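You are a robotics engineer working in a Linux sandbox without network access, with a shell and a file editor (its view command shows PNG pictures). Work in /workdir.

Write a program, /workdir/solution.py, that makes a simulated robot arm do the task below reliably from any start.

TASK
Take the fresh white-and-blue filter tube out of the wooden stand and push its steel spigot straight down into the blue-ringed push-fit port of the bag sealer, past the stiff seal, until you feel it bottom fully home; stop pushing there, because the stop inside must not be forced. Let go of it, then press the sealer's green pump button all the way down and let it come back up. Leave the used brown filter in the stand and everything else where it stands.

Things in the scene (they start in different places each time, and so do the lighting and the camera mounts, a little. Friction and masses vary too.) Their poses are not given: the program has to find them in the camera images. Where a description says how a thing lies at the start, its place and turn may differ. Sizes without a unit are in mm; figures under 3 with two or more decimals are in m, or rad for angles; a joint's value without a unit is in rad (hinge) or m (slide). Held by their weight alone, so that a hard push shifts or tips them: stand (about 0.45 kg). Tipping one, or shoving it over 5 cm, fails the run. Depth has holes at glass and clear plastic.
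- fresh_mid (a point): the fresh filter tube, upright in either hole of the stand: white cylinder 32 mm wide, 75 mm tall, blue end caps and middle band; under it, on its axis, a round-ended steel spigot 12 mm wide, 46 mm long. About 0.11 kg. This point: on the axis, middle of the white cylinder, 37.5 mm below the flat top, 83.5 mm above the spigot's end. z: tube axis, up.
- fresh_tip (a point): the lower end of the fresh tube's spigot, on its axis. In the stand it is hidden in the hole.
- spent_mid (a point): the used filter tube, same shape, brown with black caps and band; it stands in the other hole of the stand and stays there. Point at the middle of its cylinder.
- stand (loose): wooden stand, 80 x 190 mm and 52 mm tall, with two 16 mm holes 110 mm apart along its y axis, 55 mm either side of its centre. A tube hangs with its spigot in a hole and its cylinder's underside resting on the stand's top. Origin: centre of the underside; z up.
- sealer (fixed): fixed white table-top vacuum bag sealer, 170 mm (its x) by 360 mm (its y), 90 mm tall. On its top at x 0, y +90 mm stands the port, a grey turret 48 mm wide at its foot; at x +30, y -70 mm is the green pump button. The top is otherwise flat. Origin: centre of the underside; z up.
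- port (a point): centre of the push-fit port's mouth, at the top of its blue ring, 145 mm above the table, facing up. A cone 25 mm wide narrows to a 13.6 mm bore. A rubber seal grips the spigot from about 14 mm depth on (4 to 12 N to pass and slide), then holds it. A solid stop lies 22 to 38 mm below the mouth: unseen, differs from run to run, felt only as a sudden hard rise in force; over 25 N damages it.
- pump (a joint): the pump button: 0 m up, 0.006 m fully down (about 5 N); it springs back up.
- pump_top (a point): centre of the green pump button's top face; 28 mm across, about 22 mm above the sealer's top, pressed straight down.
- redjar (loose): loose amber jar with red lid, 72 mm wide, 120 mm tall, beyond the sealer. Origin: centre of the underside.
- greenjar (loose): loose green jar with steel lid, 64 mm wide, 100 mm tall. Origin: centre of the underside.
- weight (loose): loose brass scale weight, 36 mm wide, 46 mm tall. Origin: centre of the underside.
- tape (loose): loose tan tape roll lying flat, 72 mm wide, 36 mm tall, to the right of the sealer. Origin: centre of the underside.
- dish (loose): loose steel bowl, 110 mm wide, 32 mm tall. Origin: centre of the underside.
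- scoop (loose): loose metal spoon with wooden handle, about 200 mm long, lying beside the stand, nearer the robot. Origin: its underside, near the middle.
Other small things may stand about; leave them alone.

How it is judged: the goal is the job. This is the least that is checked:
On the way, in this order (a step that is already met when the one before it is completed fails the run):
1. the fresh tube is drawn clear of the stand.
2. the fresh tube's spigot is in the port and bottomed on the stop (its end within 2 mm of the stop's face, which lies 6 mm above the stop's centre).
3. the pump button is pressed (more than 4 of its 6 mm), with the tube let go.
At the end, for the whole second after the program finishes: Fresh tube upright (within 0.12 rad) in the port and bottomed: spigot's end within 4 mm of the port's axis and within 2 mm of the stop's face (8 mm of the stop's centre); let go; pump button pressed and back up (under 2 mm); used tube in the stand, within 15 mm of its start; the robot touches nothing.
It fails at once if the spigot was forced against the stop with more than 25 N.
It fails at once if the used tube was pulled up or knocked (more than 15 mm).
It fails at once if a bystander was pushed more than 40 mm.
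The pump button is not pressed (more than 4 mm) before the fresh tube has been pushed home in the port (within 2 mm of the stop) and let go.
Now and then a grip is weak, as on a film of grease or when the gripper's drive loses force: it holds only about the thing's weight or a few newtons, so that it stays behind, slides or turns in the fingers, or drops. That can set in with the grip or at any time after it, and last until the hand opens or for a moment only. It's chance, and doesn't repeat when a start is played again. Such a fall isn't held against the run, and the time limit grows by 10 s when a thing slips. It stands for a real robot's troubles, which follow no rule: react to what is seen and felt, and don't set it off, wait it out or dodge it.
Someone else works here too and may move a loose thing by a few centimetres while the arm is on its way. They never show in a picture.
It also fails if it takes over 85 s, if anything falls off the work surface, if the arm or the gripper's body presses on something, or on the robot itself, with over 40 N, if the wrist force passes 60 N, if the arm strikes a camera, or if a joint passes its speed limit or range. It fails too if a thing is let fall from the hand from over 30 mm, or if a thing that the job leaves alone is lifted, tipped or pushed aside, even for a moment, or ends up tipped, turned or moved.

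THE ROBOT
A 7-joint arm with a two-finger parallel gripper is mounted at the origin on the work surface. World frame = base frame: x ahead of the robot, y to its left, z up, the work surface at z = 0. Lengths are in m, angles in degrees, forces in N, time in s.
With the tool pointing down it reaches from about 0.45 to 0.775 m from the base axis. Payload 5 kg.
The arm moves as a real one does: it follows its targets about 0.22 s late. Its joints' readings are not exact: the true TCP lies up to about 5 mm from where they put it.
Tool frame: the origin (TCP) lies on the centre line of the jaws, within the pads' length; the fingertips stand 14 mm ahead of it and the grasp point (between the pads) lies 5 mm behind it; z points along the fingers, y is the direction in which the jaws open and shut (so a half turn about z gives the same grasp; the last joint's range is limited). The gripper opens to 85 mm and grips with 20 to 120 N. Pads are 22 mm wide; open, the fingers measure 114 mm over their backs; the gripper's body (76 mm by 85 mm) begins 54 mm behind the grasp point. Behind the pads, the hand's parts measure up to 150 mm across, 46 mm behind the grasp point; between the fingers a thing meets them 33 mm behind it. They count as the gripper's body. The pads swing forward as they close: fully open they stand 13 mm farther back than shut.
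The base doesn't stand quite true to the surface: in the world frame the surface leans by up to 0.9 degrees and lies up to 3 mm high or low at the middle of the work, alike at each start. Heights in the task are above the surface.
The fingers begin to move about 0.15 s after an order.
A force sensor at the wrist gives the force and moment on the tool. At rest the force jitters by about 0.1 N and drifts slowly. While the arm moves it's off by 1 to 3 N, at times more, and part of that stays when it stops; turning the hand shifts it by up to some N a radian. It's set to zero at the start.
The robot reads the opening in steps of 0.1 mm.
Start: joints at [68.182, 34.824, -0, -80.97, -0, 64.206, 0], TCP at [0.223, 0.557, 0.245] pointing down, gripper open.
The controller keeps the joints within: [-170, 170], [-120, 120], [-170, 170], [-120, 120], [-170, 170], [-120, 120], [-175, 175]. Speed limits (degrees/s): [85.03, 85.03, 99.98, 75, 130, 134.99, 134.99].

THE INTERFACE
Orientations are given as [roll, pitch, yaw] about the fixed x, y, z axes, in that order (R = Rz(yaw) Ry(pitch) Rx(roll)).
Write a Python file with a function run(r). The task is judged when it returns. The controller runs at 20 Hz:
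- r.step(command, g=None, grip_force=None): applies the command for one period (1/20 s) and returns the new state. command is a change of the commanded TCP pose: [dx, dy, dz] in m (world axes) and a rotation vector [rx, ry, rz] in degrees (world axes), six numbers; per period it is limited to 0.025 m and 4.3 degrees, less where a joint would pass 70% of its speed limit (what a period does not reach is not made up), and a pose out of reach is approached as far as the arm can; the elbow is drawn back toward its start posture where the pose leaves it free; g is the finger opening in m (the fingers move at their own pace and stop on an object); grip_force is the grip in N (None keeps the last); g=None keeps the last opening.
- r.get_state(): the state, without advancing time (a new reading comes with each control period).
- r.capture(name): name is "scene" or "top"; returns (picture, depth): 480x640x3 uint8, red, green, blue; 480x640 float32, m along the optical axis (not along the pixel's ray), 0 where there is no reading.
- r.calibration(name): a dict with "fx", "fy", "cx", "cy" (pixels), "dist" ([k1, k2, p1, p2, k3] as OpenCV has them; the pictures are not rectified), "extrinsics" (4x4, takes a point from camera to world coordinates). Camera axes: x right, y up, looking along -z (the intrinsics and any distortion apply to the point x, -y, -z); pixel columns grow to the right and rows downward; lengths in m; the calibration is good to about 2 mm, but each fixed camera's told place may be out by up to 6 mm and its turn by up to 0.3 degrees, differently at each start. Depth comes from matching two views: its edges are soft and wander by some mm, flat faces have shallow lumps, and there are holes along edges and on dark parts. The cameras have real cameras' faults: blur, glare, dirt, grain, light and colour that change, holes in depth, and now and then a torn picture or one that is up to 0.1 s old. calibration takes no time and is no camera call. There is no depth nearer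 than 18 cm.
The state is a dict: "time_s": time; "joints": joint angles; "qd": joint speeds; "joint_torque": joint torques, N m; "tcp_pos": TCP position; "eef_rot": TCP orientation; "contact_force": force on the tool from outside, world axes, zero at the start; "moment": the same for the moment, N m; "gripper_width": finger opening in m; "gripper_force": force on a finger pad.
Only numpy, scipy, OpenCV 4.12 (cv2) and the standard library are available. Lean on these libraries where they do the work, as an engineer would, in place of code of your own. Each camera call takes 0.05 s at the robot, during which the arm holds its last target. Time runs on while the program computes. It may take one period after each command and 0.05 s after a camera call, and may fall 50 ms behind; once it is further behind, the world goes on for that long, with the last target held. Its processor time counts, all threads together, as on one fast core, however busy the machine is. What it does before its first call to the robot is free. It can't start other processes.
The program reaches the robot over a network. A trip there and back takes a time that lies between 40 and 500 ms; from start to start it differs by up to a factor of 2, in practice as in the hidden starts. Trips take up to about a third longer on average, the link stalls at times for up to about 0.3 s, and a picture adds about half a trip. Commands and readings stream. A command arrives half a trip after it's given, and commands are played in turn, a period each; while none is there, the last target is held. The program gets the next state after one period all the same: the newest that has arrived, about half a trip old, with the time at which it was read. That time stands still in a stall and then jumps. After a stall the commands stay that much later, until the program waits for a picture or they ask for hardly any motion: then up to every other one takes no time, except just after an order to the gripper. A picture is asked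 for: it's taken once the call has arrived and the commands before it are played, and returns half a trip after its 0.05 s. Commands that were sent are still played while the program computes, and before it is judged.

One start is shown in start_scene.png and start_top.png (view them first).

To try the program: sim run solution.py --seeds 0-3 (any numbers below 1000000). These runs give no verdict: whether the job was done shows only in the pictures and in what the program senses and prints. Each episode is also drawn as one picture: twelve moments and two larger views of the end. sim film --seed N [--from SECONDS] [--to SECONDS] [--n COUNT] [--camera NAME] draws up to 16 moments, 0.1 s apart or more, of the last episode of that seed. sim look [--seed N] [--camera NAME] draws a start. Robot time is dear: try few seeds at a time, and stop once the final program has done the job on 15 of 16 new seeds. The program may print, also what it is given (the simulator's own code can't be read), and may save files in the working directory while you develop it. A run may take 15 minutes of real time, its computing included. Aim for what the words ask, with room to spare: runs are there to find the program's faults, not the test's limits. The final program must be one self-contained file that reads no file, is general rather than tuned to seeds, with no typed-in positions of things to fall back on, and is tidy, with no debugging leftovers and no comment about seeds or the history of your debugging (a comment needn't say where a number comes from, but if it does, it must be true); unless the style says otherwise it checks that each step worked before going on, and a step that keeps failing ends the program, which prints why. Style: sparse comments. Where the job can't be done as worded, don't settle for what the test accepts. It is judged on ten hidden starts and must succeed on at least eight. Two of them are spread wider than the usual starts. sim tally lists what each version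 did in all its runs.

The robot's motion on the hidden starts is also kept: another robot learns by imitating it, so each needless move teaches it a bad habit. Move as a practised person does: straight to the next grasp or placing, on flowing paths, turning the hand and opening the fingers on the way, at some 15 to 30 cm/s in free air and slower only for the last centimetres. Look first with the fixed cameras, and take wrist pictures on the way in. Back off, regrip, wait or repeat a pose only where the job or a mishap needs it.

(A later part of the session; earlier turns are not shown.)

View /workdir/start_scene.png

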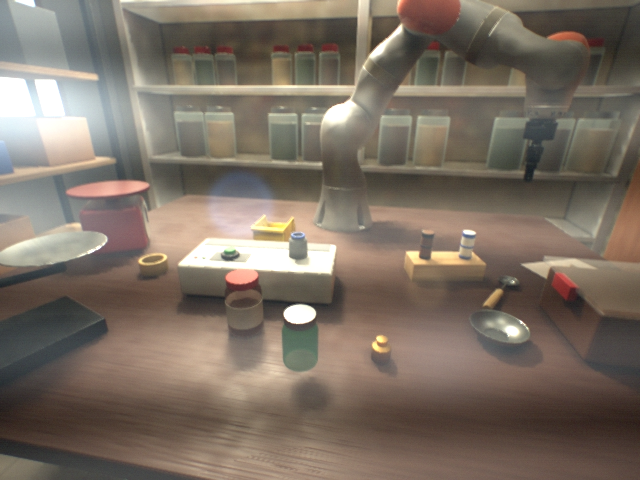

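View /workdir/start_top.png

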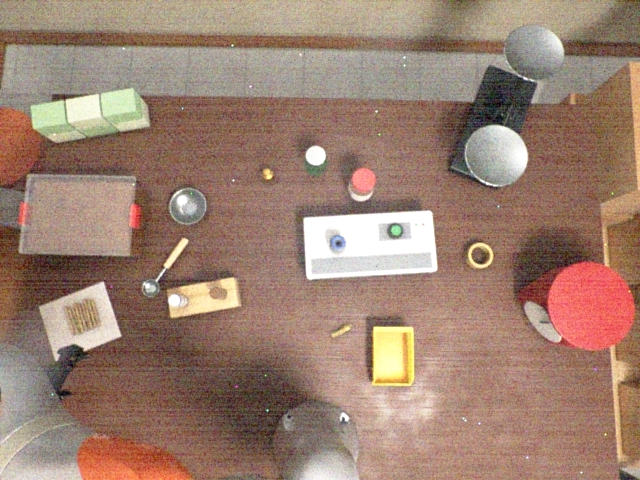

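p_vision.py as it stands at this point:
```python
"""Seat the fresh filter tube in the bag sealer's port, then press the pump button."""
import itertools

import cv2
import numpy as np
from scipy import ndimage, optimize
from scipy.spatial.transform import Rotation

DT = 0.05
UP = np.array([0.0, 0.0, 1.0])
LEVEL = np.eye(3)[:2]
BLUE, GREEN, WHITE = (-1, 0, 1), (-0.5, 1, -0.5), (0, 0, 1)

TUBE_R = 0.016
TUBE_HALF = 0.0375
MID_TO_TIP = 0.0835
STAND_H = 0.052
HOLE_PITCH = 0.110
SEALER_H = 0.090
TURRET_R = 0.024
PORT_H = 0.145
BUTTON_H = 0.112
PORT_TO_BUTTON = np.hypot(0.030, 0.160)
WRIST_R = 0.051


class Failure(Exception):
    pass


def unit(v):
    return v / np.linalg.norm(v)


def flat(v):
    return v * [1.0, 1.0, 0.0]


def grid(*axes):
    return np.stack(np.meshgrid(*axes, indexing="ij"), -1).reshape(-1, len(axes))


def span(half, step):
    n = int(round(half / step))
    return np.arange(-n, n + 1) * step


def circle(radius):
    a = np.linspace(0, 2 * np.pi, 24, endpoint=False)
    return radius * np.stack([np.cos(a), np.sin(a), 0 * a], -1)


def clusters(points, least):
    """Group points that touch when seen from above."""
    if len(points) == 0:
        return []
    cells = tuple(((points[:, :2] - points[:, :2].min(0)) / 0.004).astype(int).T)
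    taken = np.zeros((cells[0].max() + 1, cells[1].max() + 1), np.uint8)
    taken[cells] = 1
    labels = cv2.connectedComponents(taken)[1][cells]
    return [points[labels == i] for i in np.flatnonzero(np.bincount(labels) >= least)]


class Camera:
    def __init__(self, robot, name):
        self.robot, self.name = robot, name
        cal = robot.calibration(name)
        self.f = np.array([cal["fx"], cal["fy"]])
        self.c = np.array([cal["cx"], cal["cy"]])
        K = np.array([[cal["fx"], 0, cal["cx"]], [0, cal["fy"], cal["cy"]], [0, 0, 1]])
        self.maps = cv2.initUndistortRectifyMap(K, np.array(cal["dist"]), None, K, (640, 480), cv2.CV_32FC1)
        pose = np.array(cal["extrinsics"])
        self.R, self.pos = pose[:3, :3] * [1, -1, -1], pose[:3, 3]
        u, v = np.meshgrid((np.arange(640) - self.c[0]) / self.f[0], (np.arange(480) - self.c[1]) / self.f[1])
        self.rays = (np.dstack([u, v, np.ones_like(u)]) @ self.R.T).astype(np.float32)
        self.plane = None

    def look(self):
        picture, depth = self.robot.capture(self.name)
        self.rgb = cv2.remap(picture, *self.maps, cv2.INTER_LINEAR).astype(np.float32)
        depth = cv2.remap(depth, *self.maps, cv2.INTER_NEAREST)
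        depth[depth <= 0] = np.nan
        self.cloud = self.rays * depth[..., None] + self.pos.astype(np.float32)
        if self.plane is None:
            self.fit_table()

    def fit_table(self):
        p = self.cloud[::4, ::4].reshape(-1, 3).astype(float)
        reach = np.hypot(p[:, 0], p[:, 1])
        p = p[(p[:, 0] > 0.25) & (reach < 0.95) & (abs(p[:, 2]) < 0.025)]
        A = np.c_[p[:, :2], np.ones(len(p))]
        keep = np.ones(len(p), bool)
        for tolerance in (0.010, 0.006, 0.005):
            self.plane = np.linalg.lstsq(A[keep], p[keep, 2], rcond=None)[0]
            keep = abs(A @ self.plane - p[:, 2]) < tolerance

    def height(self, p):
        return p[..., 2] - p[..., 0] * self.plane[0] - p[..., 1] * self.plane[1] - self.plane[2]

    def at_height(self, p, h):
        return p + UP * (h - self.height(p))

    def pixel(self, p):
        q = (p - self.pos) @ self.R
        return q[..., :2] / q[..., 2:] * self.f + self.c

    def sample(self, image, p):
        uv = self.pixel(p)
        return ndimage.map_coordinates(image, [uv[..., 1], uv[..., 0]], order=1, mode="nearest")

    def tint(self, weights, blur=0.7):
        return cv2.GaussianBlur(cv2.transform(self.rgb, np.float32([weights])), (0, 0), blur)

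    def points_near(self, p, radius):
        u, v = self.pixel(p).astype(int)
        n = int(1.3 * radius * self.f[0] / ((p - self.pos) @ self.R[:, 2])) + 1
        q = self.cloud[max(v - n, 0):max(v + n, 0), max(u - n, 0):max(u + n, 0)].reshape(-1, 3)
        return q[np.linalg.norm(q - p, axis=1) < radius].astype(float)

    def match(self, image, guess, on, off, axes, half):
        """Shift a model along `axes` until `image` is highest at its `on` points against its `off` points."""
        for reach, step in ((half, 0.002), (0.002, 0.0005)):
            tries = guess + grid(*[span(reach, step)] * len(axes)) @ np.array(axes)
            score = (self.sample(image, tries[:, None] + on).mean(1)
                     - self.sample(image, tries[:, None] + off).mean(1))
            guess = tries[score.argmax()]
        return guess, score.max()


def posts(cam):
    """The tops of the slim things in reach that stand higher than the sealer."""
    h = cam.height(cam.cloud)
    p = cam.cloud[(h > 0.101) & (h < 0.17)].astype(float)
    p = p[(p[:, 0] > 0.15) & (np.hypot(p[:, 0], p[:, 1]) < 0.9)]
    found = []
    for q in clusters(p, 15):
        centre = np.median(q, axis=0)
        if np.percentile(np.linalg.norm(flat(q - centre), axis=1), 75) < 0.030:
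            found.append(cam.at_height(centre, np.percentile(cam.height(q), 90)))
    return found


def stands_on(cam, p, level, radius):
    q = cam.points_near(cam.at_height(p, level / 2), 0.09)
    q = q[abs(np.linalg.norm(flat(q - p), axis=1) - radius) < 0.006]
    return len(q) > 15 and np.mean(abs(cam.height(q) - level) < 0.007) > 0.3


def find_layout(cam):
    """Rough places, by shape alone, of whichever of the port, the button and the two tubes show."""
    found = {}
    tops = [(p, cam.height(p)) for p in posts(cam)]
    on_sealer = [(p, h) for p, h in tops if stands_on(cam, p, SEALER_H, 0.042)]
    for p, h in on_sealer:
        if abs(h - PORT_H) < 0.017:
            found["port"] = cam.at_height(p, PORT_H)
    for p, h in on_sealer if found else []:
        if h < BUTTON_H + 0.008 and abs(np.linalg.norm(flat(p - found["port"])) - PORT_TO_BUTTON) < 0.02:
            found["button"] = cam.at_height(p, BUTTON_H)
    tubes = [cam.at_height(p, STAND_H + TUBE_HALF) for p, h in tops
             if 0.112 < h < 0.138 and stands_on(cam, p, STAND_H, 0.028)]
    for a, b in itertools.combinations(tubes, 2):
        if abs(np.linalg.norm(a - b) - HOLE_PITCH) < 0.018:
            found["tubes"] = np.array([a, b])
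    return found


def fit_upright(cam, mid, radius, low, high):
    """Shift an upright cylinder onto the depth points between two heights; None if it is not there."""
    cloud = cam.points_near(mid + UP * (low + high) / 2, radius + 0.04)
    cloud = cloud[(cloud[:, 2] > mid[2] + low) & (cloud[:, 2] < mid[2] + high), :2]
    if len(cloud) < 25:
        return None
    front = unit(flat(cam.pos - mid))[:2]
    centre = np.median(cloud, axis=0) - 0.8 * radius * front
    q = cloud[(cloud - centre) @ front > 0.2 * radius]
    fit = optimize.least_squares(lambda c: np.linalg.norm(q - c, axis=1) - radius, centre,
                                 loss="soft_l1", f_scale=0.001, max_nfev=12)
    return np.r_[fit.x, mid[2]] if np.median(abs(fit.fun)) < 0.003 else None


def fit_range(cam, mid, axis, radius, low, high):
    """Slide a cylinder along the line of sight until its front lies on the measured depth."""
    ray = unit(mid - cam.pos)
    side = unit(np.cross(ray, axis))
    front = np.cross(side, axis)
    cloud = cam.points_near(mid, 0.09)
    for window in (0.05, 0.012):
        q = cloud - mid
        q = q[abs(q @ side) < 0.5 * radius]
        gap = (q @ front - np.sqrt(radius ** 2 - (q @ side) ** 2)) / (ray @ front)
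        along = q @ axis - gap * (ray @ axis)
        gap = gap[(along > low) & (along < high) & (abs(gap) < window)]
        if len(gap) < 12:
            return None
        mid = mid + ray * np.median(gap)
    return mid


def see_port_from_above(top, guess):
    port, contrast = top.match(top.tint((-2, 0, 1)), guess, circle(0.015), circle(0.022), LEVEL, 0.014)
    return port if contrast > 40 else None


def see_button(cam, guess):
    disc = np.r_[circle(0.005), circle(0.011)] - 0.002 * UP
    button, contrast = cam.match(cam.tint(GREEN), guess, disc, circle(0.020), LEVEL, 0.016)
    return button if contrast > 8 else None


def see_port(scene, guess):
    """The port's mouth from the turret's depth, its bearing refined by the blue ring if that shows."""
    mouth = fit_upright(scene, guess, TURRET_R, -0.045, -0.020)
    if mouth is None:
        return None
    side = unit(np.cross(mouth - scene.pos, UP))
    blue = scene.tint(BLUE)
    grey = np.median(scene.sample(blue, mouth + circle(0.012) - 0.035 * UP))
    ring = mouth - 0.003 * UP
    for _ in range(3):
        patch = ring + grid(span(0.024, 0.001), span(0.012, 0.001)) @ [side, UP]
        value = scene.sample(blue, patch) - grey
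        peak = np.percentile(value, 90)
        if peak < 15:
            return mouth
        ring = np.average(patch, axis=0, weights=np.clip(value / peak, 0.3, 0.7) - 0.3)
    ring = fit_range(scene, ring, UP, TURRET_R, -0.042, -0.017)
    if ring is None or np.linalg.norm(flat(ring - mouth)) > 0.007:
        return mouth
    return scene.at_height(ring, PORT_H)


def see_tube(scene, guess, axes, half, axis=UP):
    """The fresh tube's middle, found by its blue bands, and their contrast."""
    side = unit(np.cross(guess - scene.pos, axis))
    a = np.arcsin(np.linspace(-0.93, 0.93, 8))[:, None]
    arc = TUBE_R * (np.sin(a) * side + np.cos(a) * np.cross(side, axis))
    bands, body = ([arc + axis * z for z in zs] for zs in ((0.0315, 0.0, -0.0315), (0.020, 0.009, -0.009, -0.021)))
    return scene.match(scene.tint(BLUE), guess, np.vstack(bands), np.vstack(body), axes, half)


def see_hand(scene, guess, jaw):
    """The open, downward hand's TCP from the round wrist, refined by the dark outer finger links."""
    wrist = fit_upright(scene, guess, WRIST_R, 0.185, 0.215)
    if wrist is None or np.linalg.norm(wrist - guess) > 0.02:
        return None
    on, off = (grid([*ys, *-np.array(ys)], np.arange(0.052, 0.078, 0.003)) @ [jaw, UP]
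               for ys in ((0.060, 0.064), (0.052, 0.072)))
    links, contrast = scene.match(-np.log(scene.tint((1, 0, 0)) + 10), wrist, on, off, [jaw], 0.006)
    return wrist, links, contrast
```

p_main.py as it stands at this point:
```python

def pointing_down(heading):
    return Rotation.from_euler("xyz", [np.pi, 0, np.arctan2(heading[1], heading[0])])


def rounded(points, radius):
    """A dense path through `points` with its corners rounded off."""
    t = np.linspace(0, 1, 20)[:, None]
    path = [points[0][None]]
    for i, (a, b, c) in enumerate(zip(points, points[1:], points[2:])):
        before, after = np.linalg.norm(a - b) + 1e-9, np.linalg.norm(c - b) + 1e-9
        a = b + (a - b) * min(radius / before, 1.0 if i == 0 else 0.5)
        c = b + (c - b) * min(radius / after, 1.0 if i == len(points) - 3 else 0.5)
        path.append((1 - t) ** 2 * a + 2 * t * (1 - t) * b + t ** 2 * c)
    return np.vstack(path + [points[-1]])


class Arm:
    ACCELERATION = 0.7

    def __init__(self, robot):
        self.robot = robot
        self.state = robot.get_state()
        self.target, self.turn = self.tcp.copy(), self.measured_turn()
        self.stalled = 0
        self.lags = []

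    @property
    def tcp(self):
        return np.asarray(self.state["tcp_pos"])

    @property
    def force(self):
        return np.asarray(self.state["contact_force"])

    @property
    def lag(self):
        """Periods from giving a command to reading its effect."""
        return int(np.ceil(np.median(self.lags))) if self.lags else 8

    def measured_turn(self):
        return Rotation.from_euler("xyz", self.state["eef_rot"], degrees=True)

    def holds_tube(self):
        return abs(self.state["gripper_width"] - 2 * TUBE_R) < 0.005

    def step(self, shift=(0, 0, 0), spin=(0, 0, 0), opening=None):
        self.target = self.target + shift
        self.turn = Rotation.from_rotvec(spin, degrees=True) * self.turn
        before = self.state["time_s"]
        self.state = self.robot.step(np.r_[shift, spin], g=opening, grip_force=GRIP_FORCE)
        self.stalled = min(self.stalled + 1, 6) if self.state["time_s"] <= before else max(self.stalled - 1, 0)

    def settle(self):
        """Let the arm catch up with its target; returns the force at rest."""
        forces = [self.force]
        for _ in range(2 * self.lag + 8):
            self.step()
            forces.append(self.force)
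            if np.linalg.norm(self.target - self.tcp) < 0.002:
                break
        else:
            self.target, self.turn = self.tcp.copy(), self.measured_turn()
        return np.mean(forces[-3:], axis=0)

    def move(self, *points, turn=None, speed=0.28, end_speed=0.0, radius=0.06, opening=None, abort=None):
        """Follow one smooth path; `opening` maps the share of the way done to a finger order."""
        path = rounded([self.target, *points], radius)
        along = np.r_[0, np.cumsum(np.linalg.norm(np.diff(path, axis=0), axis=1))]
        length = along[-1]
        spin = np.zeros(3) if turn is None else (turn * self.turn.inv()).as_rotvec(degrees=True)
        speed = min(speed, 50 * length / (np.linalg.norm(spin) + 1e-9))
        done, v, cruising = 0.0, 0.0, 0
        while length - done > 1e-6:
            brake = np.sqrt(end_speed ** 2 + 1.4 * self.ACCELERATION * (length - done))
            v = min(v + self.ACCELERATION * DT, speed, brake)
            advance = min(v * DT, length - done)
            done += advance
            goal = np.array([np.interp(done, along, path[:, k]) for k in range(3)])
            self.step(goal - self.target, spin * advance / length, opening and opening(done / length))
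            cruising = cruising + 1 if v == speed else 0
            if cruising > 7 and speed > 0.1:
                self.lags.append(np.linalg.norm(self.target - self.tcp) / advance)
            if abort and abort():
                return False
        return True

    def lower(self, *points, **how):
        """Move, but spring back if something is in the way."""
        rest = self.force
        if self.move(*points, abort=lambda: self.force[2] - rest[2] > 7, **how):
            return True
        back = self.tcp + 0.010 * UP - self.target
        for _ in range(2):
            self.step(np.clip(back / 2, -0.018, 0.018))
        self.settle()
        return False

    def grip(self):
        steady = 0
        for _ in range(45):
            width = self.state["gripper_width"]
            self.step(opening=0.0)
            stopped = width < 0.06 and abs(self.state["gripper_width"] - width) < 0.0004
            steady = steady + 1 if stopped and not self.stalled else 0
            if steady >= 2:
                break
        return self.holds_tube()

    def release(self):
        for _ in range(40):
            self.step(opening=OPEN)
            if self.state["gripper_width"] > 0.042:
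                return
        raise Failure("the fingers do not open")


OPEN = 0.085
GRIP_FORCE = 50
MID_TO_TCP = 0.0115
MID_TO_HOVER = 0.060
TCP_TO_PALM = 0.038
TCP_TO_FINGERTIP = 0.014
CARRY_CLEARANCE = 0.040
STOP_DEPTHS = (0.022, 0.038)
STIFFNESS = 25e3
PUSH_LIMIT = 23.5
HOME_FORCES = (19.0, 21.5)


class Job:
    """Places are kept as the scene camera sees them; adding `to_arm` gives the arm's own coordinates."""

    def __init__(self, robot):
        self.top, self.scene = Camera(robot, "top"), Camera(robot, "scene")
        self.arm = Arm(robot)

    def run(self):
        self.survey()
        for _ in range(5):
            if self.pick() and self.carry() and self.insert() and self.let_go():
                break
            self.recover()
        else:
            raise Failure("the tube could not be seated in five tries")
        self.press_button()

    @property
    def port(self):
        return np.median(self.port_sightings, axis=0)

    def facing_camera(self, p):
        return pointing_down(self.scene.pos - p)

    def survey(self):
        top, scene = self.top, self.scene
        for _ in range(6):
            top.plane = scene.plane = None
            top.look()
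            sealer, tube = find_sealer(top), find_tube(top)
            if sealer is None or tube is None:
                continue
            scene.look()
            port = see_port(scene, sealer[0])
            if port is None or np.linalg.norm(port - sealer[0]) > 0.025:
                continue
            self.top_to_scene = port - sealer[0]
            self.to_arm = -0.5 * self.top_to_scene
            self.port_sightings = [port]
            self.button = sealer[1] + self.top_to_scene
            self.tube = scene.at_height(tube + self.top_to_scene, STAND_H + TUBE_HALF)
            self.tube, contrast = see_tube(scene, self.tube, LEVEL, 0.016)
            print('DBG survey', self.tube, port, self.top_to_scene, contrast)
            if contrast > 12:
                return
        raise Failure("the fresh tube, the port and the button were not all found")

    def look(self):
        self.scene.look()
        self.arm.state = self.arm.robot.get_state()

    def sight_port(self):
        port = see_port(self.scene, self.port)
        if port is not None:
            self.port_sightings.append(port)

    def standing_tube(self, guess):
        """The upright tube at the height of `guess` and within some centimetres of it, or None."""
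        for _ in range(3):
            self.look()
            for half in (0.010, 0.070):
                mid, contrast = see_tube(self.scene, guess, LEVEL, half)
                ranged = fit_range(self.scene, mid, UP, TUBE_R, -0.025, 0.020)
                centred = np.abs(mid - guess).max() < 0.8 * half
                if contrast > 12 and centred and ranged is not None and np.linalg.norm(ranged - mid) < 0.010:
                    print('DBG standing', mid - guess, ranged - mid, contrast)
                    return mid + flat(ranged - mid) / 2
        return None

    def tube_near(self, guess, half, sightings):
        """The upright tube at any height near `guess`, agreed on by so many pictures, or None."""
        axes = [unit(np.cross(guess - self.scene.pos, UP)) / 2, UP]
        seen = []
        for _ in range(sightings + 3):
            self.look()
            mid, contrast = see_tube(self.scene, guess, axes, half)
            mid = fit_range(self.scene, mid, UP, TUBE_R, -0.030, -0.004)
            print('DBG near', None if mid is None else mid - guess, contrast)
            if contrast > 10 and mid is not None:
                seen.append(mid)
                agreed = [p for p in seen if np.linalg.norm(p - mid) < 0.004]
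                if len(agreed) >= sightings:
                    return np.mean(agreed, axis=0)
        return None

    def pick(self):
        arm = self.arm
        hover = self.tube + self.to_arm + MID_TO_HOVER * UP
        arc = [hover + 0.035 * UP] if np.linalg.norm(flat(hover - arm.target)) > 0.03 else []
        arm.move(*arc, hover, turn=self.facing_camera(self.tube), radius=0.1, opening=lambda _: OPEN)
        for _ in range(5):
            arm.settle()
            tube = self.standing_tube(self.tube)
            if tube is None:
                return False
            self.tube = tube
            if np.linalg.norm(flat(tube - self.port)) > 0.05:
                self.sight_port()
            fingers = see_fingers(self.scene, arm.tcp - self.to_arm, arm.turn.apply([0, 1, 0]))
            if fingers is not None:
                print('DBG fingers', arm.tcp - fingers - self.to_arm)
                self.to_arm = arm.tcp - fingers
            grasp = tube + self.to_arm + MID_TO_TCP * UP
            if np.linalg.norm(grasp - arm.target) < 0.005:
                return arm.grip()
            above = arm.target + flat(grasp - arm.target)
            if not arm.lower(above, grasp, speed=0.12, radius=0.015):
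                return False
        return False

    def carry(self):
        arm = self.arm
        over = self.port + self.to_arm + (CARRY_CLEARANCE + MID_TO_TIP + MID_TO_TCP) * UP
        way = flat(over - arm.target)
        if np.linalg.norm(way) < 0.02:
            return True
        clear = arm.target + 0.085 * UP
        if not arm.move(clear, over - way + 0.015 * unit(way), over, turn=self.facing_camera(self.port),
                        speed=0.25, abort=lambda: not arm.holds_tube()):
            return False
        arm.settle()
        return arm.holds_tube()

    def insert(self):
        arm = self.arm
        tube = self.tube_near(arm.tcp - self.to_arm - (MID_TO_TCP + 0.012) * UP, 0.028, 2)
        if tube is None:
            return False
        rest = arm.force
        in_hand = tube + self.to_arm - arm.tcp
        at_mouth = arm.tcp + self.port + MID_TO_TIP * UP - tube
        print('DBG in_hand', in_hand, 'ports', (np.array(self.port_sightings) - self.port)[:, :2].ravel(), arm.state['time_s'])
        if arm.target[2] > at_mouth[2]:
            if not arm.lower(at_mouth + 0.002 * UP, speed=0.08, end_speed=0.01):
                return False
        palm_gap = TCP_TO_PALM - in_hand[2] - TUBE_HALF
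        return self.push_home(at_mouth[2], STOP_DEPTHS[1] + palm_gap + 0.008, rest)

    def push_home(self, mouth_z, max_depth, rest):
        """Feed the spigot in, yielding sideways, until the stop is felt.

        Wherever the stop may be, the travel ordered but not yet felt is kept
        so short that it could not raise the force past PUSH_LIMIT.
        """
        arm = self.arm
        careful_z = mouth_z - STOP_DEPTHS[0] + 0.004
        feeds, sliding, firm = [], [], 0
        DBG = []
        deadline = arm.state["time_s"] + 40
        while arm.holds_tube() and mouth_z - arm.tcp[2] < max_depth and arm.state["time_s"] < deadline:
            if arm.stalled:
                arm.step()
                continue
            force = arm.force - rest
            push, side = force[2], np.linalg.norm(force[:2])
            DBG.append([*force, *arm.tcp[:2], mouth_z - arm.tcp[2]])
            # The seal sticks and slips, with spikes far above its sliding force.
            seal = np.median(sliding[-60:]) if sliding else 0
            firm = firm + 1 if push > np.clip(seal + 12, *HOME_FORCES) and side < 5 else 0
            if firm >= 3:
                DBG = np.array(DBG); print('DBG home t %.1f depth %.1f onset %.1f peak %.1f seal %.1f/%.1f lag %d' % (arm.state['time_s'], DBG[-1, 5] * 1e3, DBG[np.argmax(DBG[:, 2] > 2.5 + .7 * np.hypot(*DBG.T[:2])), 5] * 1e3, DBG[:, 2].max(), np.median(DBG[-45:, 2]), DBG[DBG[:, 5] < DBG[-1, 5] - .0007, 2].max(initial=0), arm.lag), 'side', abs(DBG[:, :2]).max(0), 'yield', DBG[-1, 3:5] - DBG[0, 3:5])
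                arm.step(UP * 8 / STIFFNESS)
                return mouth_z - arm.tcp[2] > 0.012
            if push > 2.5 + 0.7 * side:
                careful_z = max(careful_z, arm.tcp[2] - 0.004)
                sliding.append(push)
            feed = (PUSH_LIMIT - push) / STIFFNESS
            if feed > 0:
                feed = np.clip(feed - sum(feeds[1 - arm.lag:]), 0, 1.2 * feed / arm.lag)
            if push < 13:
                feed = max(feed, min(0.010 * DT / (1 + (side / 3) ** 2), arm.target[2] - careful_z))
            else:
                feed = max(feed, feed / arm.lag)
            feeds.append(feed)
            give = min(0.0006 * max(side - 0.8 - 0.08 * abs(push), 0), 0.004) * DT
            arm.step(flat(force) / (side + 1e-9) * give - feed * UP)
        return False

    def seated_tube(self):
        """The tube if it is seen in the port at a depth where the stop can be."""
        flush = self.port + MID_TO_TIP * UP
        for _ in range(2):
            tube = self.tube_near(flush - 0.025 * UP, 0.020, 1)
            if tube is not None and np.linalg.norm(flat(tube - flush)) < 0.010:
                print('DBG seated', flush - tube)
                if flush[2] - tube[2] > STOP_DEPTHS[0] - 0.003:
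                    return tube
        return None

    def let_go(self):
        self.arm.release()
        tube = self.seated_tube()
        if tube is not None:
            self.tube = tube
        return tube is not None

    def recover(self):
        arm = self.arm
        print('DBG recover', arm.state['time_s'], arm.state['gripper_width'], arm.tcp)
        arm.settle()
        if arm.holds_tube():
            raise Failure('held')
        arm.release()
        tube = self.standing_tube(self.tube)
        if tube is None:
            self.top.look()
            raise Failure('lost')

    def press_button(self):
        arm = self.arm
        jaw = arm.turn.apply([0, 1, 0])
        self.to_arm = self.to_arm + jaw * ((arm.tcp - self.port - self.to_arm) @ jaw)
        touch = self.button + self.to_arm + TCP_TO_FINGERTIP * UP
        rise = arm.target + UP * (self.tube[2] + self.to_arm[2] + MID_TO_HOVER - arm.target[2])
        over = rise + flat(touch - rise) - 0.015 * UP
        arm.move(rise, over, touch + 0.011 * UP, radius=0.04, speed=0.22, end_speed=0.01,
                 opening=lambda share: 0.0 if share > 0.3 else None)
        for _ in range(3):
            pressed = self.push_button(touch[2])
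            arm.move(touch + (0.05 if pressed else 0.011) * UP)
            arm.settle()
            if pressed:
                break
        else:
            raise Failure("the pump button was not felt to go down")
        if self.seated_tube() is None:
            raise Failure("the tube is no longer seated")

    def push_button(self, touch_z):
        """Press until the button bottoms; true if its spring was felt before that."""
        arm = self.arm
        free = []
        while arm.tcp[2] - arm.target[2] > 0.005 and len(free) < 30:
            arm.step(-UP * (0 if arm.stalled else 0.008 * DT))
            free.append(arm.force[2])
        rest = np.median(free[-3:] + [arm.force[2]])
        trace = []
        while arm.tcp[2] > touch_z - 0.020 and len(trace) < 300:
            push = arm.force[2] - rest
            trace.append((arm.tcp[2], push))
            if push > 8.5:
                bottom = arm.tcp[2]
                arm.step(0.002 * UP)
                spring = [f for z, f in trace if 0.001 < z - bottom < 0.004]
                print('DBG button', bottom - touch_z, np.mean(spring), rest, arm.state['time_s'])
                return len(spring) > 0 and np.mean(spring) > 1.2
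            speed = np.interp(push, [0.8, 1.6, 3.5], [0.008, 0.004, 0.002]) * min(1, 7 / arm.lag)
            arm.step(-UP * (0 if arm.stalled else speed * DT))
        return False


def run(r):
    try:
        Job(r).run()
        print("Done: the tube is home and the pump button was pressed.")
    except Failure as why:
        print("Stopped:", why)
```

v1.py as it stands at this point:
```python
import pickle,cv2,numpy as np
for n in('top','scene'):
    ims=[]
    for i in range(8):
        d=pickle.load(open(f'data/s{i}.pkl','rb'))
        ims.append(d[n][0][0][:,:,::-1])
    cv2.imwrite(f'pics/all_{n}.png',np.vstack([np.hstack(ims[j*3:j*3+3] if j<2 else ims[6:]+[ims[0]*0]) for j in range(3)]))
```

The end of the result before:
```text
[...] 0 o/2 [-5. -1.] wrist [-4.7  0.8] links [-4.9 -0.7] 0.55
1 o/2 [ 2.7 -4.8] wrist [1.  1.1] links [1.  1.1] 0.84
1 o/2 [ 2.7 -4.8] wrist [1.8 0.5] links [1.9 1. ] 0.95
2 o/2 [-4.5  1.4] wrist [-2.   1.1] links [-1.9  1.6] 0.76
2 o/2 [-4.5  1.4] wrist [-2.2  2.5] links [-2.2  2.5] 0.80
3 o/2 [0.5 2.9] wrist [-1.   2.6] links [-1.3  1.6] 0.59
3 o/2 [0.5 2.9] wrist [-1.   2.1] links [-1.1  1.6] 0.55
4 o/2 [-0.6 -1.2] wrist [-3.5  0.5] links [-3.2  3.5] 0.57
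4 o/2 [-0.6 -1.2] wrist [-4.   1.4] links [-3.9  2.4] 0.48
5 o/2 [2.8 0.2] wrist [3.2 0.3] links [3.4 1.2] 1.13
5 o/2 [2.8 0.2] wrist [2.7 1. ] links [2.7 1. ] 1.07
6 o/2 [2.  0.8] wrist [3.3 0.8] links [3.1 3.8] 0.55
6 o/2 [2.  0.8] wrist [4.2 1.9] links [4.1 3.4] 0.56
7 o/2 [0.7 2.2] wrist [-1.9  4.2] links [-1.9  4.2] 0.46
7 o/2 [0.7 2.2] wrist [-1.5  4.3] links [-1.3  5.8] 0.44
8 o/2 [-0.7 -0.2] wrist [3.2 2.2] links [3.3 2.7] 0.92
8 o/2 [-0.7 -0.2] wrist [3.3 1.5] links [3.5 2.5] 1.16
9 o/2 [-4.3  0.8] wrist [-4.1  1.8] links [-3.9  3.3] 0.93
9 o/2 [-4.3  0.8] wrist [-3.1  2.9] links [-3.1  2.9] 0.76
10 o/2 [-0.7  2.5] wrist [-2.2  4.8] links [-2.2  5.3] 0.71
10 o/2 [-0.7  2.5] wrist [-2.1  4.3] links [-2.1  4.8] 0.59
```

```bash
cd /workdir; python3 - <<'E'
def R(a,b):
    global s
    assert s.count(a)==1,a
    s=s.replace(a,b)
def B(a,b,new):
    global s
    i=s.index(a);j=s.index(b,i) if b else len(s)
    s=s[:i]+new+s[j:]
s=open('p_vision.py').read()
B('def see_port_from_above','def see_port(','''def see_sealer(top, port, button):
    """The port and the button by their colours from above; None under glare."""
    port, ring = top.match(top.tint((-2, 0, 1)), top.at_height(port, PORT_H),
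                           circle(0.015), circle(0.022), LEVEL, 0.024)
    button, disc = top.match(top.tint(GREEN), top.at_height(button, BUTTON_H),
                             np.r_[circle(0.005), circle(0.011)], circle(0.018), LEVEL, 0.024)
    fits = abs(np.linalg.norm(flat(button - port)) - PORT_TO_BUTTON) < 0.006
    return (port, button) if fits and ring > 40 and disc > 8 else None


''')
B('def see_hand',None,'''def see_stand(scene, guess):
    """The fresh tube's middle in the stand: the whiter of the pair, or a lone tube close to `guess`."""
    p = scene.points_near(guess, 0.2)
    tubes = []
    for q in clusters(p[abs(scene.height(p) - 0.079) < 0.015], 30):
        centre = scene.at_height(np.median(q, axis=0), STAND_H + TUBE_HALF)
        if np.percentile(np.linalg.norm(flat(q - centre), axis=1), 75) < 0.017:
            tubes.append(fit_upright(scene, centre, TUBE_R, -0.025, 0.004))
    tubes = [t for t in tubes if t is not None]
    chosen = [t for t in tubes if np.linalg.norm(t - guess) < 0.02]
    for pair in itertools.combinations(tubes, 2):
        if abs(np.linalg.norm(pair[0] - pair[1]) - HOLE_PITCH) < 0.008 and \\
                all(stands_on(scene, t, STAND_H, 0.028) for t in pair):
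            chosen = [pair[np.argmax(scene.sample(scene.tint(WHITE, 2.5), np.array(pair)))]]
    if not chosen:
        return None
    banded, contrast = see_tube(scene, chosen[0], LEVEL, 0.004)
    return (chosen[0] + banded) / 2 if contrast > 12 else chosen[0]


def button_height(scene, button):
    q = scene.points_near(button, 0.018)
    return np.percentile(scene.height(q), 80) if len(q) > 15 else np.nan
''')
open('p_vision.py','w').write(s)

s=open('p_main.py').read()
i=s.index('OPEN = 0.085');j=s.index('class Job');consts=s[i:j].rstrip()+'\n';s=s[:i]+s[j:]
v=open('p_vision.py').read()
consts=consts.replace("GRIP_FORCE = 50\n","GRIP_FORCE = 50\nFULL_GRIP_FORCE = 120\n").replace("STOP_DEPTHS = (0.022, 0.038)\n","").replace("STIFFNESS = 25e3","STIFFNESS = 25e3  # N/m, of the arm and the grip against something solid")
v=v.replace("WRIST_R = 0.051\n","STOP_DEPTHS = (0.022, 0.038)\n\nWRIST_R = 0.051\n"+consts);open('p_vision.py','w').write(v)
R('''class Arm:''','''def spare_reach(tcp):
    """How much farther the wrist could be from the shoulder, with the hand pointing down."""
    shoulder, hand, arm = 0.36, 0.285, 0.82
    return max(arm - np.linalg.norm(tcp + (hand - shoulder) * UP), 0.004)


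class Arm:''')
R("        self.lags = []\n","        self.lags = []\n        self.grip_force = GRIP_FORCE\n")
R("grip_force=GRIP_FORCE)","grip_force=self.grip_force)")
R('''    def step(self, shift''','''    def grip_is_weak(self):
        return self.state["gripper_force"] < 0.4 * GRIP_FORCE

    def step(self, shift''')
B('    def settle','    def move','''    def settle(self):
        """Let the arm catch up with its target; if it cannot, go on from where it is."""
        for _ in range(2 * self.lag + 8):
            if np.linalg.norm(self.target - self.tcp) < 0.003:
                return
            self.step()
        self.target, self.turn = self.tcp.copy(), self.measured_turn()

''')
R('''        done, v, cruising = 0.0, 0.0, 0
''','''
        def at(distance):
            return np.array([np.interp(distance, along, path[:, k]) for k in range(3)])

        done, v, cruising = 0.0, 0.0, 0
''')
B('            v = min(v + self.ACC','            cruising = cr','''            spare = spare_reach(self.target)
            stretch = abs(spare_reach(at(done + 0.002)) - spare) / 0.002
            elbow_limit = 0.48 * np.sqrt(spare) / (stretch + 1e-6)
            v = min(v + self.ACCELERATION * DT, speed, brake, elbow_limit)
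            advance = min(v * DT, length - done)
            done += advance
            self.step(at(done) - self.target, spin * advance / length, opening and opening(done / length))
''')
R("        steady = 0\n        for _ in range(45):","        self.grip_force = GRIP_FORCE\n        steady = 0\n        for _ in range(45):")
B('    def survey','    def push_home','''    def survey(self):
        top, scene = self.top, self.scene
        for _ in range(6):
            top.plane = scene.plane = None
            top.look()
            scene.look()
            above, ahead = find_layout(top), find_layout(scene)
            found = {**ahead, **above}
            port = see_port(scene, scene.at_height(found["port"], PORT_H)) if len(found) == 3 else None
            if port is None:
                continue
            whiteness = (scene.sample(scene.tint(WHITE, 2.5), ahead.get("tubes", found["tubes"]))
                         + top.sample(top.tint(WHITE, 1.5), found["tubes"] + TUBE_HALF * UP))
            self.tube = see_stand(scene, found["tubes"][np.argmax(whiteness)])
            if self.tube is None:
                continue
            sealer = see_sealer(top, found["port"], found["button"])
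            if sealer is not None:
                button = port + sealer[1] - sealer[0]
            elif "button" in ahead:
                # The scene camera sees mostly the button's near side.
                button = ahead["button"] - 0.010 * unit(flat(scene.pos - ahead["button"]))
            else:
                button = port + above["button"] - above["port"]
            self.button = scene.at_height(button, BUTTON_H)
            self.button_up = button_height(scene, self.button)
            self.port_sightings = [port]
            self.to_arm = (top.at_height(port, PORT_H) - port) / 2
            self.in_port = False
            print('DBG survey', self.tube, port, self.button, sealer is not None, list(above), list(ahead))
            return
        raise Failure("the fresh tube, the port and the button were not all found")

    def look(self):
        """Take a scene picture with the arm at rest, and register the arm in it by its round wrist."""
        arm = self.arm
        arm.settle()
        self.scene.look()
        arm.state = arm.robot.get_state()
        hand = fit_upright(self.scene, arm.tcp - self.to_arm, WRIST_R, 0.185, 0.215)
        if hand is not None and np.linalg.norm(arm.tcp - hand) < 0.018:
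            self.to_arm = arm.tcp - hand
        print('DBG hand', hand is not None, self.to_arm)

    def tube_in_stand(self):
        for _ in range(4):
            self.look()
            port = see_port(self.scene, self.port)
            if port is not None:
                self.port_sightings.append(port)
            tube = see_stand(self.scene, self.tube)
            if tube is not None:
                print('DBG standing', tube - self.tube)
                return tube
        return None

    def tube_near(self, expected, low, high):
        """The upright tube from `low` to `high` above `expected`; a surprise must show in two pictures."""
        axes = [unit(np.cross(expected - self.scene.pos, UP)) / 2, UP]
        seen = [expected]
        for _ in range(5):
            self.look()
            mid, contrast = see_tube(self.scene, expected + UP * (low + high) / 2, axes, (high - low) / 2)
            mid = fit_range(self.scene, mid, TUBE_R, -0.030, -0.004) if contrast > 15 else None
            body = None if mid is None else fit_upright(self.scene, mid, TUBE_R, -0.032, -0.010)
            print('DBG near', None if body is None else (mid - expected, body - mid), contrast)
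            if mid is None or np.linalg.norm(flat(mid - expected)) > 0.016:
                continue
            if body is not None and np.linalg.norm(body - mid) < 0.004:
                mid = (2 * mid + body) / 3
            if any(np.linalg.norm(mid - p) < 0.006 for p in seen):
                return mid
            seen.append(mid)
        return None

    def tube_in_port(self, depth):
        return self.tube_near(self.port + (MID_TO_TIP - depth) * UP, depth - 0.042, depth - 0.006)

    def depth_of(self, tube):
        return self.port[2] + MID_TO_TIP - tube[2]

    def pick(self):
        arm = self.arm
        for _ in range(6):
            hover = self.tube + self.to_arm + MID_TO_HOVER * UP
            grasp = self.tube + self.to_arm + MID_TO_TCP * UP
            away = np.linalg.norm(flat(hover - arm.target))
            if away > 0.015:
                rise = [arm.target + UP * (hover - arm.target)] if arm.target[2] < hover[2] - 0.01 else []
                arc = [hover + 0.035 * UP] if away > 0.08 else []
                arm.move(*rise, *arc, hover, turn=self.facing_camera(self.tube), radius=0.02 if rise else 0.1)
            elif not arm.lower(grasp, turn=self.facing_camera(self.tube), speed=0.12):
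                arm.move(arm.target + UP * (hover - arm.target))
            tube = self.tube_in_port(self.depth_of(self.tube)) if self.in_port else self.tube_in_stand()
            if tube is None:
                return False
            self.tube = tube
            if np.linalg.norm(tube + self.to_arm + MID_TO_TCP * UP - arm.target) < 0.004:
                return arm.grip()
        return False

    def carry(self):
        arm = self.arm
        if self.in_port:
            return True
        start = arm.target
        over = self.port + self.to_arm + (CARRY_CLEARANCE + MID_TO_TIP + MID_TO_TCP) * UP
        way = flat(over - start)

        def barely_lifted():
            return arm.target[2] - start[2] < 0.028

        def slipping():
            if arm.grip_is_weak():
                arm.grip_force = FULL_GRIP_FORCE
            return not arm.holds_tube() or (arm.grip_is_weak() and barely_lifted())

        if arm.move(start + 0.11 * UP, over - way + 0.01 * unit(way), over, turn=self.facing_camera(self.port),
                    speed=0.25, radius=0.05, abort=slipping):
            return True
        if barely_lifted():
            arm.move(start, opening=lambda _: OPEN)
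            arm.release()
        return False

    def insert(self):
        arm = self.arm
        for _ in range(3):
            tube = self.tube_near(arm.target - self.to_arm - MID_TO_TCP * UP, -0.040, 0.016)
            if tube is None or not arm.holds_tube():
                return False
            rest = arm.force
            at_mouth = arm.tcp + self.port + MID_TO_TIP * UP - tube
            # A tube that slides in the fingers goes on in once the palm meets it.
            slack = arm.tcp[2] + TCP_TO_PALM - (tube[2] + self.to_arm[2] + TUBE_HALF)
            print('DBG in_hand', tube + self.to_arm - arm.tcp, 'ports', np.ptp(self.port_sightings, axis=0), arm.state['time_s'])
            arrived = self.depth_of(tube) > 0.002 or arm.lower(at_mouth + 0.002 * UP, speed=0.08, end_speed=0.01)
            if arrived and self.push_home(at_mouth[2], STOP_DEPTHS[1] + slack + 0.008, rest):
                self.felt_depth = at_mouth[2] - arm.tcp[2]
                return True
            if not arm.holds_tube():
                return False
            arm.move(arm.target + UP * (at_mouth[2] + 0.015 - arm.target[2]), speed=0.04)
        raise Failure("the spigot does not go into the port")

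''')
B('    def seated_tube','    def push_button','''    def seated(self):
        """Whether the tube is seen in the port at a depth where the stop can be."""
        tube = self.tube_in_port(self.felt_depth)
        print('DBG seated', None if tube is None else self.depth_of(tube))
        if tube is None:
            return False
        self.tube, self.in_port = tube, True
        return self.depth_of(tube) > STOP_DEPTHS[0] - 0.003

    def let_go(self):
        self.arm.release()
        return self.seated()

    def recover(self):
        """Open the empty hand and find the tube again."""
        arm = self.arm
        print('DBG recover', arm.state['time_s'], arm.state['gripper_width'], arm.tcp)
        arm.settle()
        if arm.holds_tube():
            raise Failure("the tube is not seen upright in the hand")
        arm.release(0.075)
        over_port = np.linalg.norm(flat(arm.tcp - self.port)) < 0.05
        tube = self.tube_in_port(0.016) if over_port else self.tube_in_stand()
        if tube is None:
            raise Failure("the fresh tube stands neither in the stand nor in the port")
        self.tube, self.in_port = tube, over_port

    def press_button(self):
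        arm = self.arm
        touch = self.button + self.to_arm + TCP_TO_FINGERTIP * UP
        ready = touch + 0.011 * UP
        rise = arm.target + UP * (self.tube[2] + self.to_arm[2] + MID_TO_HOVER - arm.target[2])
        over = rise + flat(touch - rise) - 0.015 * UP
        arm.move(rise, over, ready, radius=0.04, speed=0.22, end_speed=0.01,
                 opening=lambda share: 0.0 if share > 0.35 else None)
        for _ in range(3):
            if self.push_button(touch[2]):
                break
            arm.move(ready)
            arm.settle()
        else:
            raise Failure("the pump button was not felt to go down")
        arm.move(touch + 0.05 * UP)
        for _ in range(3):
            if not self.seated():
                raise Failure("the tube is no longer seated")
            print('DBG button up', button_height(self.scene, self.button) - self.button_up)
            if not button_height(self.scene, self.button) < self.button_up - 0.004:
                return
        raise Failure("the pump button did not come back up")

''')
R("def release(self):","def release(self, width=0.042):");R('"gripper_width"] > 0.042','"gripper_width"] > width')
open('p_main.py','w').write(s)
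s=open('p_vision.py').read()
B('def fit_range','def see_sealer','''def fit_range(cam, mid, radius, low, high):
    """Slide an upright cylinder along the line of sight until its front lies on the measured depth."""
    ray = unit(mid - cam.pos)
    side = unit(np.cross(ray, UP))
    front = np.cross(side, UP)
    cloud = cam.points_near(mid, 0.09)
    for window in (0.05, 0.012):
        q = cloud - mid
        q = q[abs(q @ side) < 0.5 * radius]
        gap = (q @ front - np.sqrt(radius ** 2 - (q @ side) ** 2)) / (ray @ front)
        z = q[:, 2] - gap * ray[2]
        gap = gap[(z > low) & (z < high) & (abs(gap) < window)]
        if len(gap) < 12:
            return None
        mid = mid + ray * np.median(gap)
    return mid


''')
R("ring, UP, TURRET_R","ring, TURRET_R")
B('def see_tube','def see_stand','''def see_tube(scene, guess, axes, half):
    """An upright tube's middle, found by its three bands, and their contrast."""
    side = unit(np.cross(guess - scene.pos, UP))
    a = np.arcsin(np.linspace(-0.93, 0.93, 8))[:, None]
    arc = TUBE_R * (np.sin(a) * side + np.cos(a) * np.cross(side, UP))
    bands = np.vstack([arc + z * UP for z in (0.0315, 0.0, -0.0315)])
    body = np.vstack([arc + z * UP for z in (0.020, 0.009, -0.009, -0.021)])
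    return scene.match(scene.tint(BLUE), guess, bands, body, axes, half)


''')
open('p_vision.py','w').write(s)
E
cat > t4.py <<'E'
exec(open('p_vision.py').read()+open('p_main.py').read())
import pickle,io,contextlib
np.set_printoptions(precision=1,suppress=True,linewidth=200)
class F:
    def __init__(s,d): s.d=d;s.k=0;s.n=0;s.white=0
    def calibration(s,n): return s.d['cal'][n]
    def get_state(s): return s.d['s']
    def capture(s,n):
        s.n+=1;a,b=s.d[n][s.k]
        return (a*0+255 if s.white and n=='top' else a),b
for i in [*range(8),11,12,14,20,22,23,30,34,35,38,44,45]:
    f=F(pickle.load(open(f'data/s{i}.pkl','rb')));j=Job(f);o=[];mv=0
    for f.k,f.white in((0,0),(1,0),(2,0),(3,0),(0,1)):
        with contextlib.redirect_stdout(io.StringIO()): j.survey()
        o.append(np.r_[j.tube[:2],j.port[:2],j.button[:2],j.button_up]*1e3)
        for d in circle(.055)[::6]:
            t=see_stand(j.scene,j.tube+d);mv+=t is None or np.linalg.norm(t-j.tube)>.002
    print(i,f.n,o[0],np.ptp(o[:4],axis=0),(o[4]-o[0])[4:6],mv)
E
python3 t4.py
```

```text
0 10 [ 586.9  241.2  569.  -101.7  551.3 -260.4  107.5] [0.6 1.8 0.9 0.5 0.8 0.5 1.9] [-1.8 -2.2] 0
1 10 [ 618.8  245.9  518.   -38.1  588.3 -183.7  109.2] [0.3 0.8 1.4 0.3 1.3 0.3 2.6] [ 1.2 -1.7] 0
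2 10 [ 482.   283.6  562.7 -101.7  547.5 -261.7  110.8] [0.9 1.4 1.8 0.7 2.3 1.5 2.4] [2.8 1.5] 0
3 10 [ 550.   341.3  575.  -109.4  595.8 -268.5  110.2] [0.5 0.7 0.4 0.6 0.4 0.5 1. ] [ 1.5 -3.1] 0
4 10 [ 521.8  220.5  519.3  -34.9  534.7 -197.   111.2] [0.1 0.6 1.2 0.5 0.6 0.7 2.2] [ 5.3 -1.2] 0
5 10 [ 670.   221.1  520.2 -102.7  589.7 -246.8  110.1] [0.8 1.5 0.4 0.5 0.3 0.7 1.4] [ 2.1 -3.8] 0
6 10 [ 486.    92.7  553.9  -89.1  570.4 -250.8  108.1] [1.  1.1 1.8 0.8 2.7 1.4 1.7] [0.7 0.2] 0
7 10 [ 627.1  188.1  560.4  -37.5  566.8 -199.7  111. ] [0.3 0.3 0.5 0.1 0.4 0.8 1.1] [-0.4 -1.3] 0
11 10 [ 426.6  367.3  533.1  -81.4  518.2 -243.1  108.2] [0.7 0.6 0.6 0.6 1.2 3.5 3.4] [0. 0.] 0
12 10 [ 528.4  428.8  533.7  -35.7  532.8 -200.1  109.2] [0.7 0.3 1.5 0.5 1.5 0.7 1.4] [ 3.1 -2.4] 0
14 10 [ 419.   130.   545.6  -87.7  611.9 -238.1  110.6] [0.7 1.2 1.6 1.3 2.2 1.7 2.2] [-1.6 -1.7] 0
20 10 [ 524.9  205.6  516.5  -80.1  547.  -241.4  110.6] [0.9 1.4 1.2 0.5 0.9 1.6 0.8] [0.5 2.8] 0
22 10 [ 613.7  216.8  516.1  -98.7  562.2 -252.2  108.6] [0.4 1.3 1.6 0.6 2.9 0.6 1.7] [-5.4 -5.2] 0
23 10 [ 401.1  201.   568.7  -62.   561.7 -225.8  108.4] [0.9 1.5 2.  0.7 2.3 0.8 1.1] [ 2.8 -0.6] 0
30 10 [ 484.4  275.4  515.3  -77.   554.7 -237.9  110.8] [0.3 0.8 1.1 0.2 0.8 0.4 0.7] [0.9 3.4] 0
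34 10 [ 547.3  405.   490.8  -44.7  537.5 -202.8  109. ] [0.8 0.8 1.4 0.2 1.6 0.4 1.5] [-3.8  2.7] 0
35 10 [ 471.9  180.   500.2  -88.   568.2 -234.7  112.2] [0.9 1.1 1.1 0.5 1.  0.7 1.4] [3.2 1.2] 0
38 10 [ 475.9  186.   526.3 -102.4  570.5 -261.4  110.2] [0.5 1.6 0.9 0.3 1.2 0.4 1.6] [-2.4  2.6] 0
44 10 [ 648.2  131.8  588.   -71.2  596.9 -231.3  110.3] [0.4 0.7 2.6 3.7 2.7 4.  1.2] [129.6 218.6] 0
45 10 [ 484.9  171.2  524.9  -74.6  584.7 -225.9  109.9] [0.8 1.4 2.  0.9 1.9 1.  2.1] [1.1 1.2] 0
```

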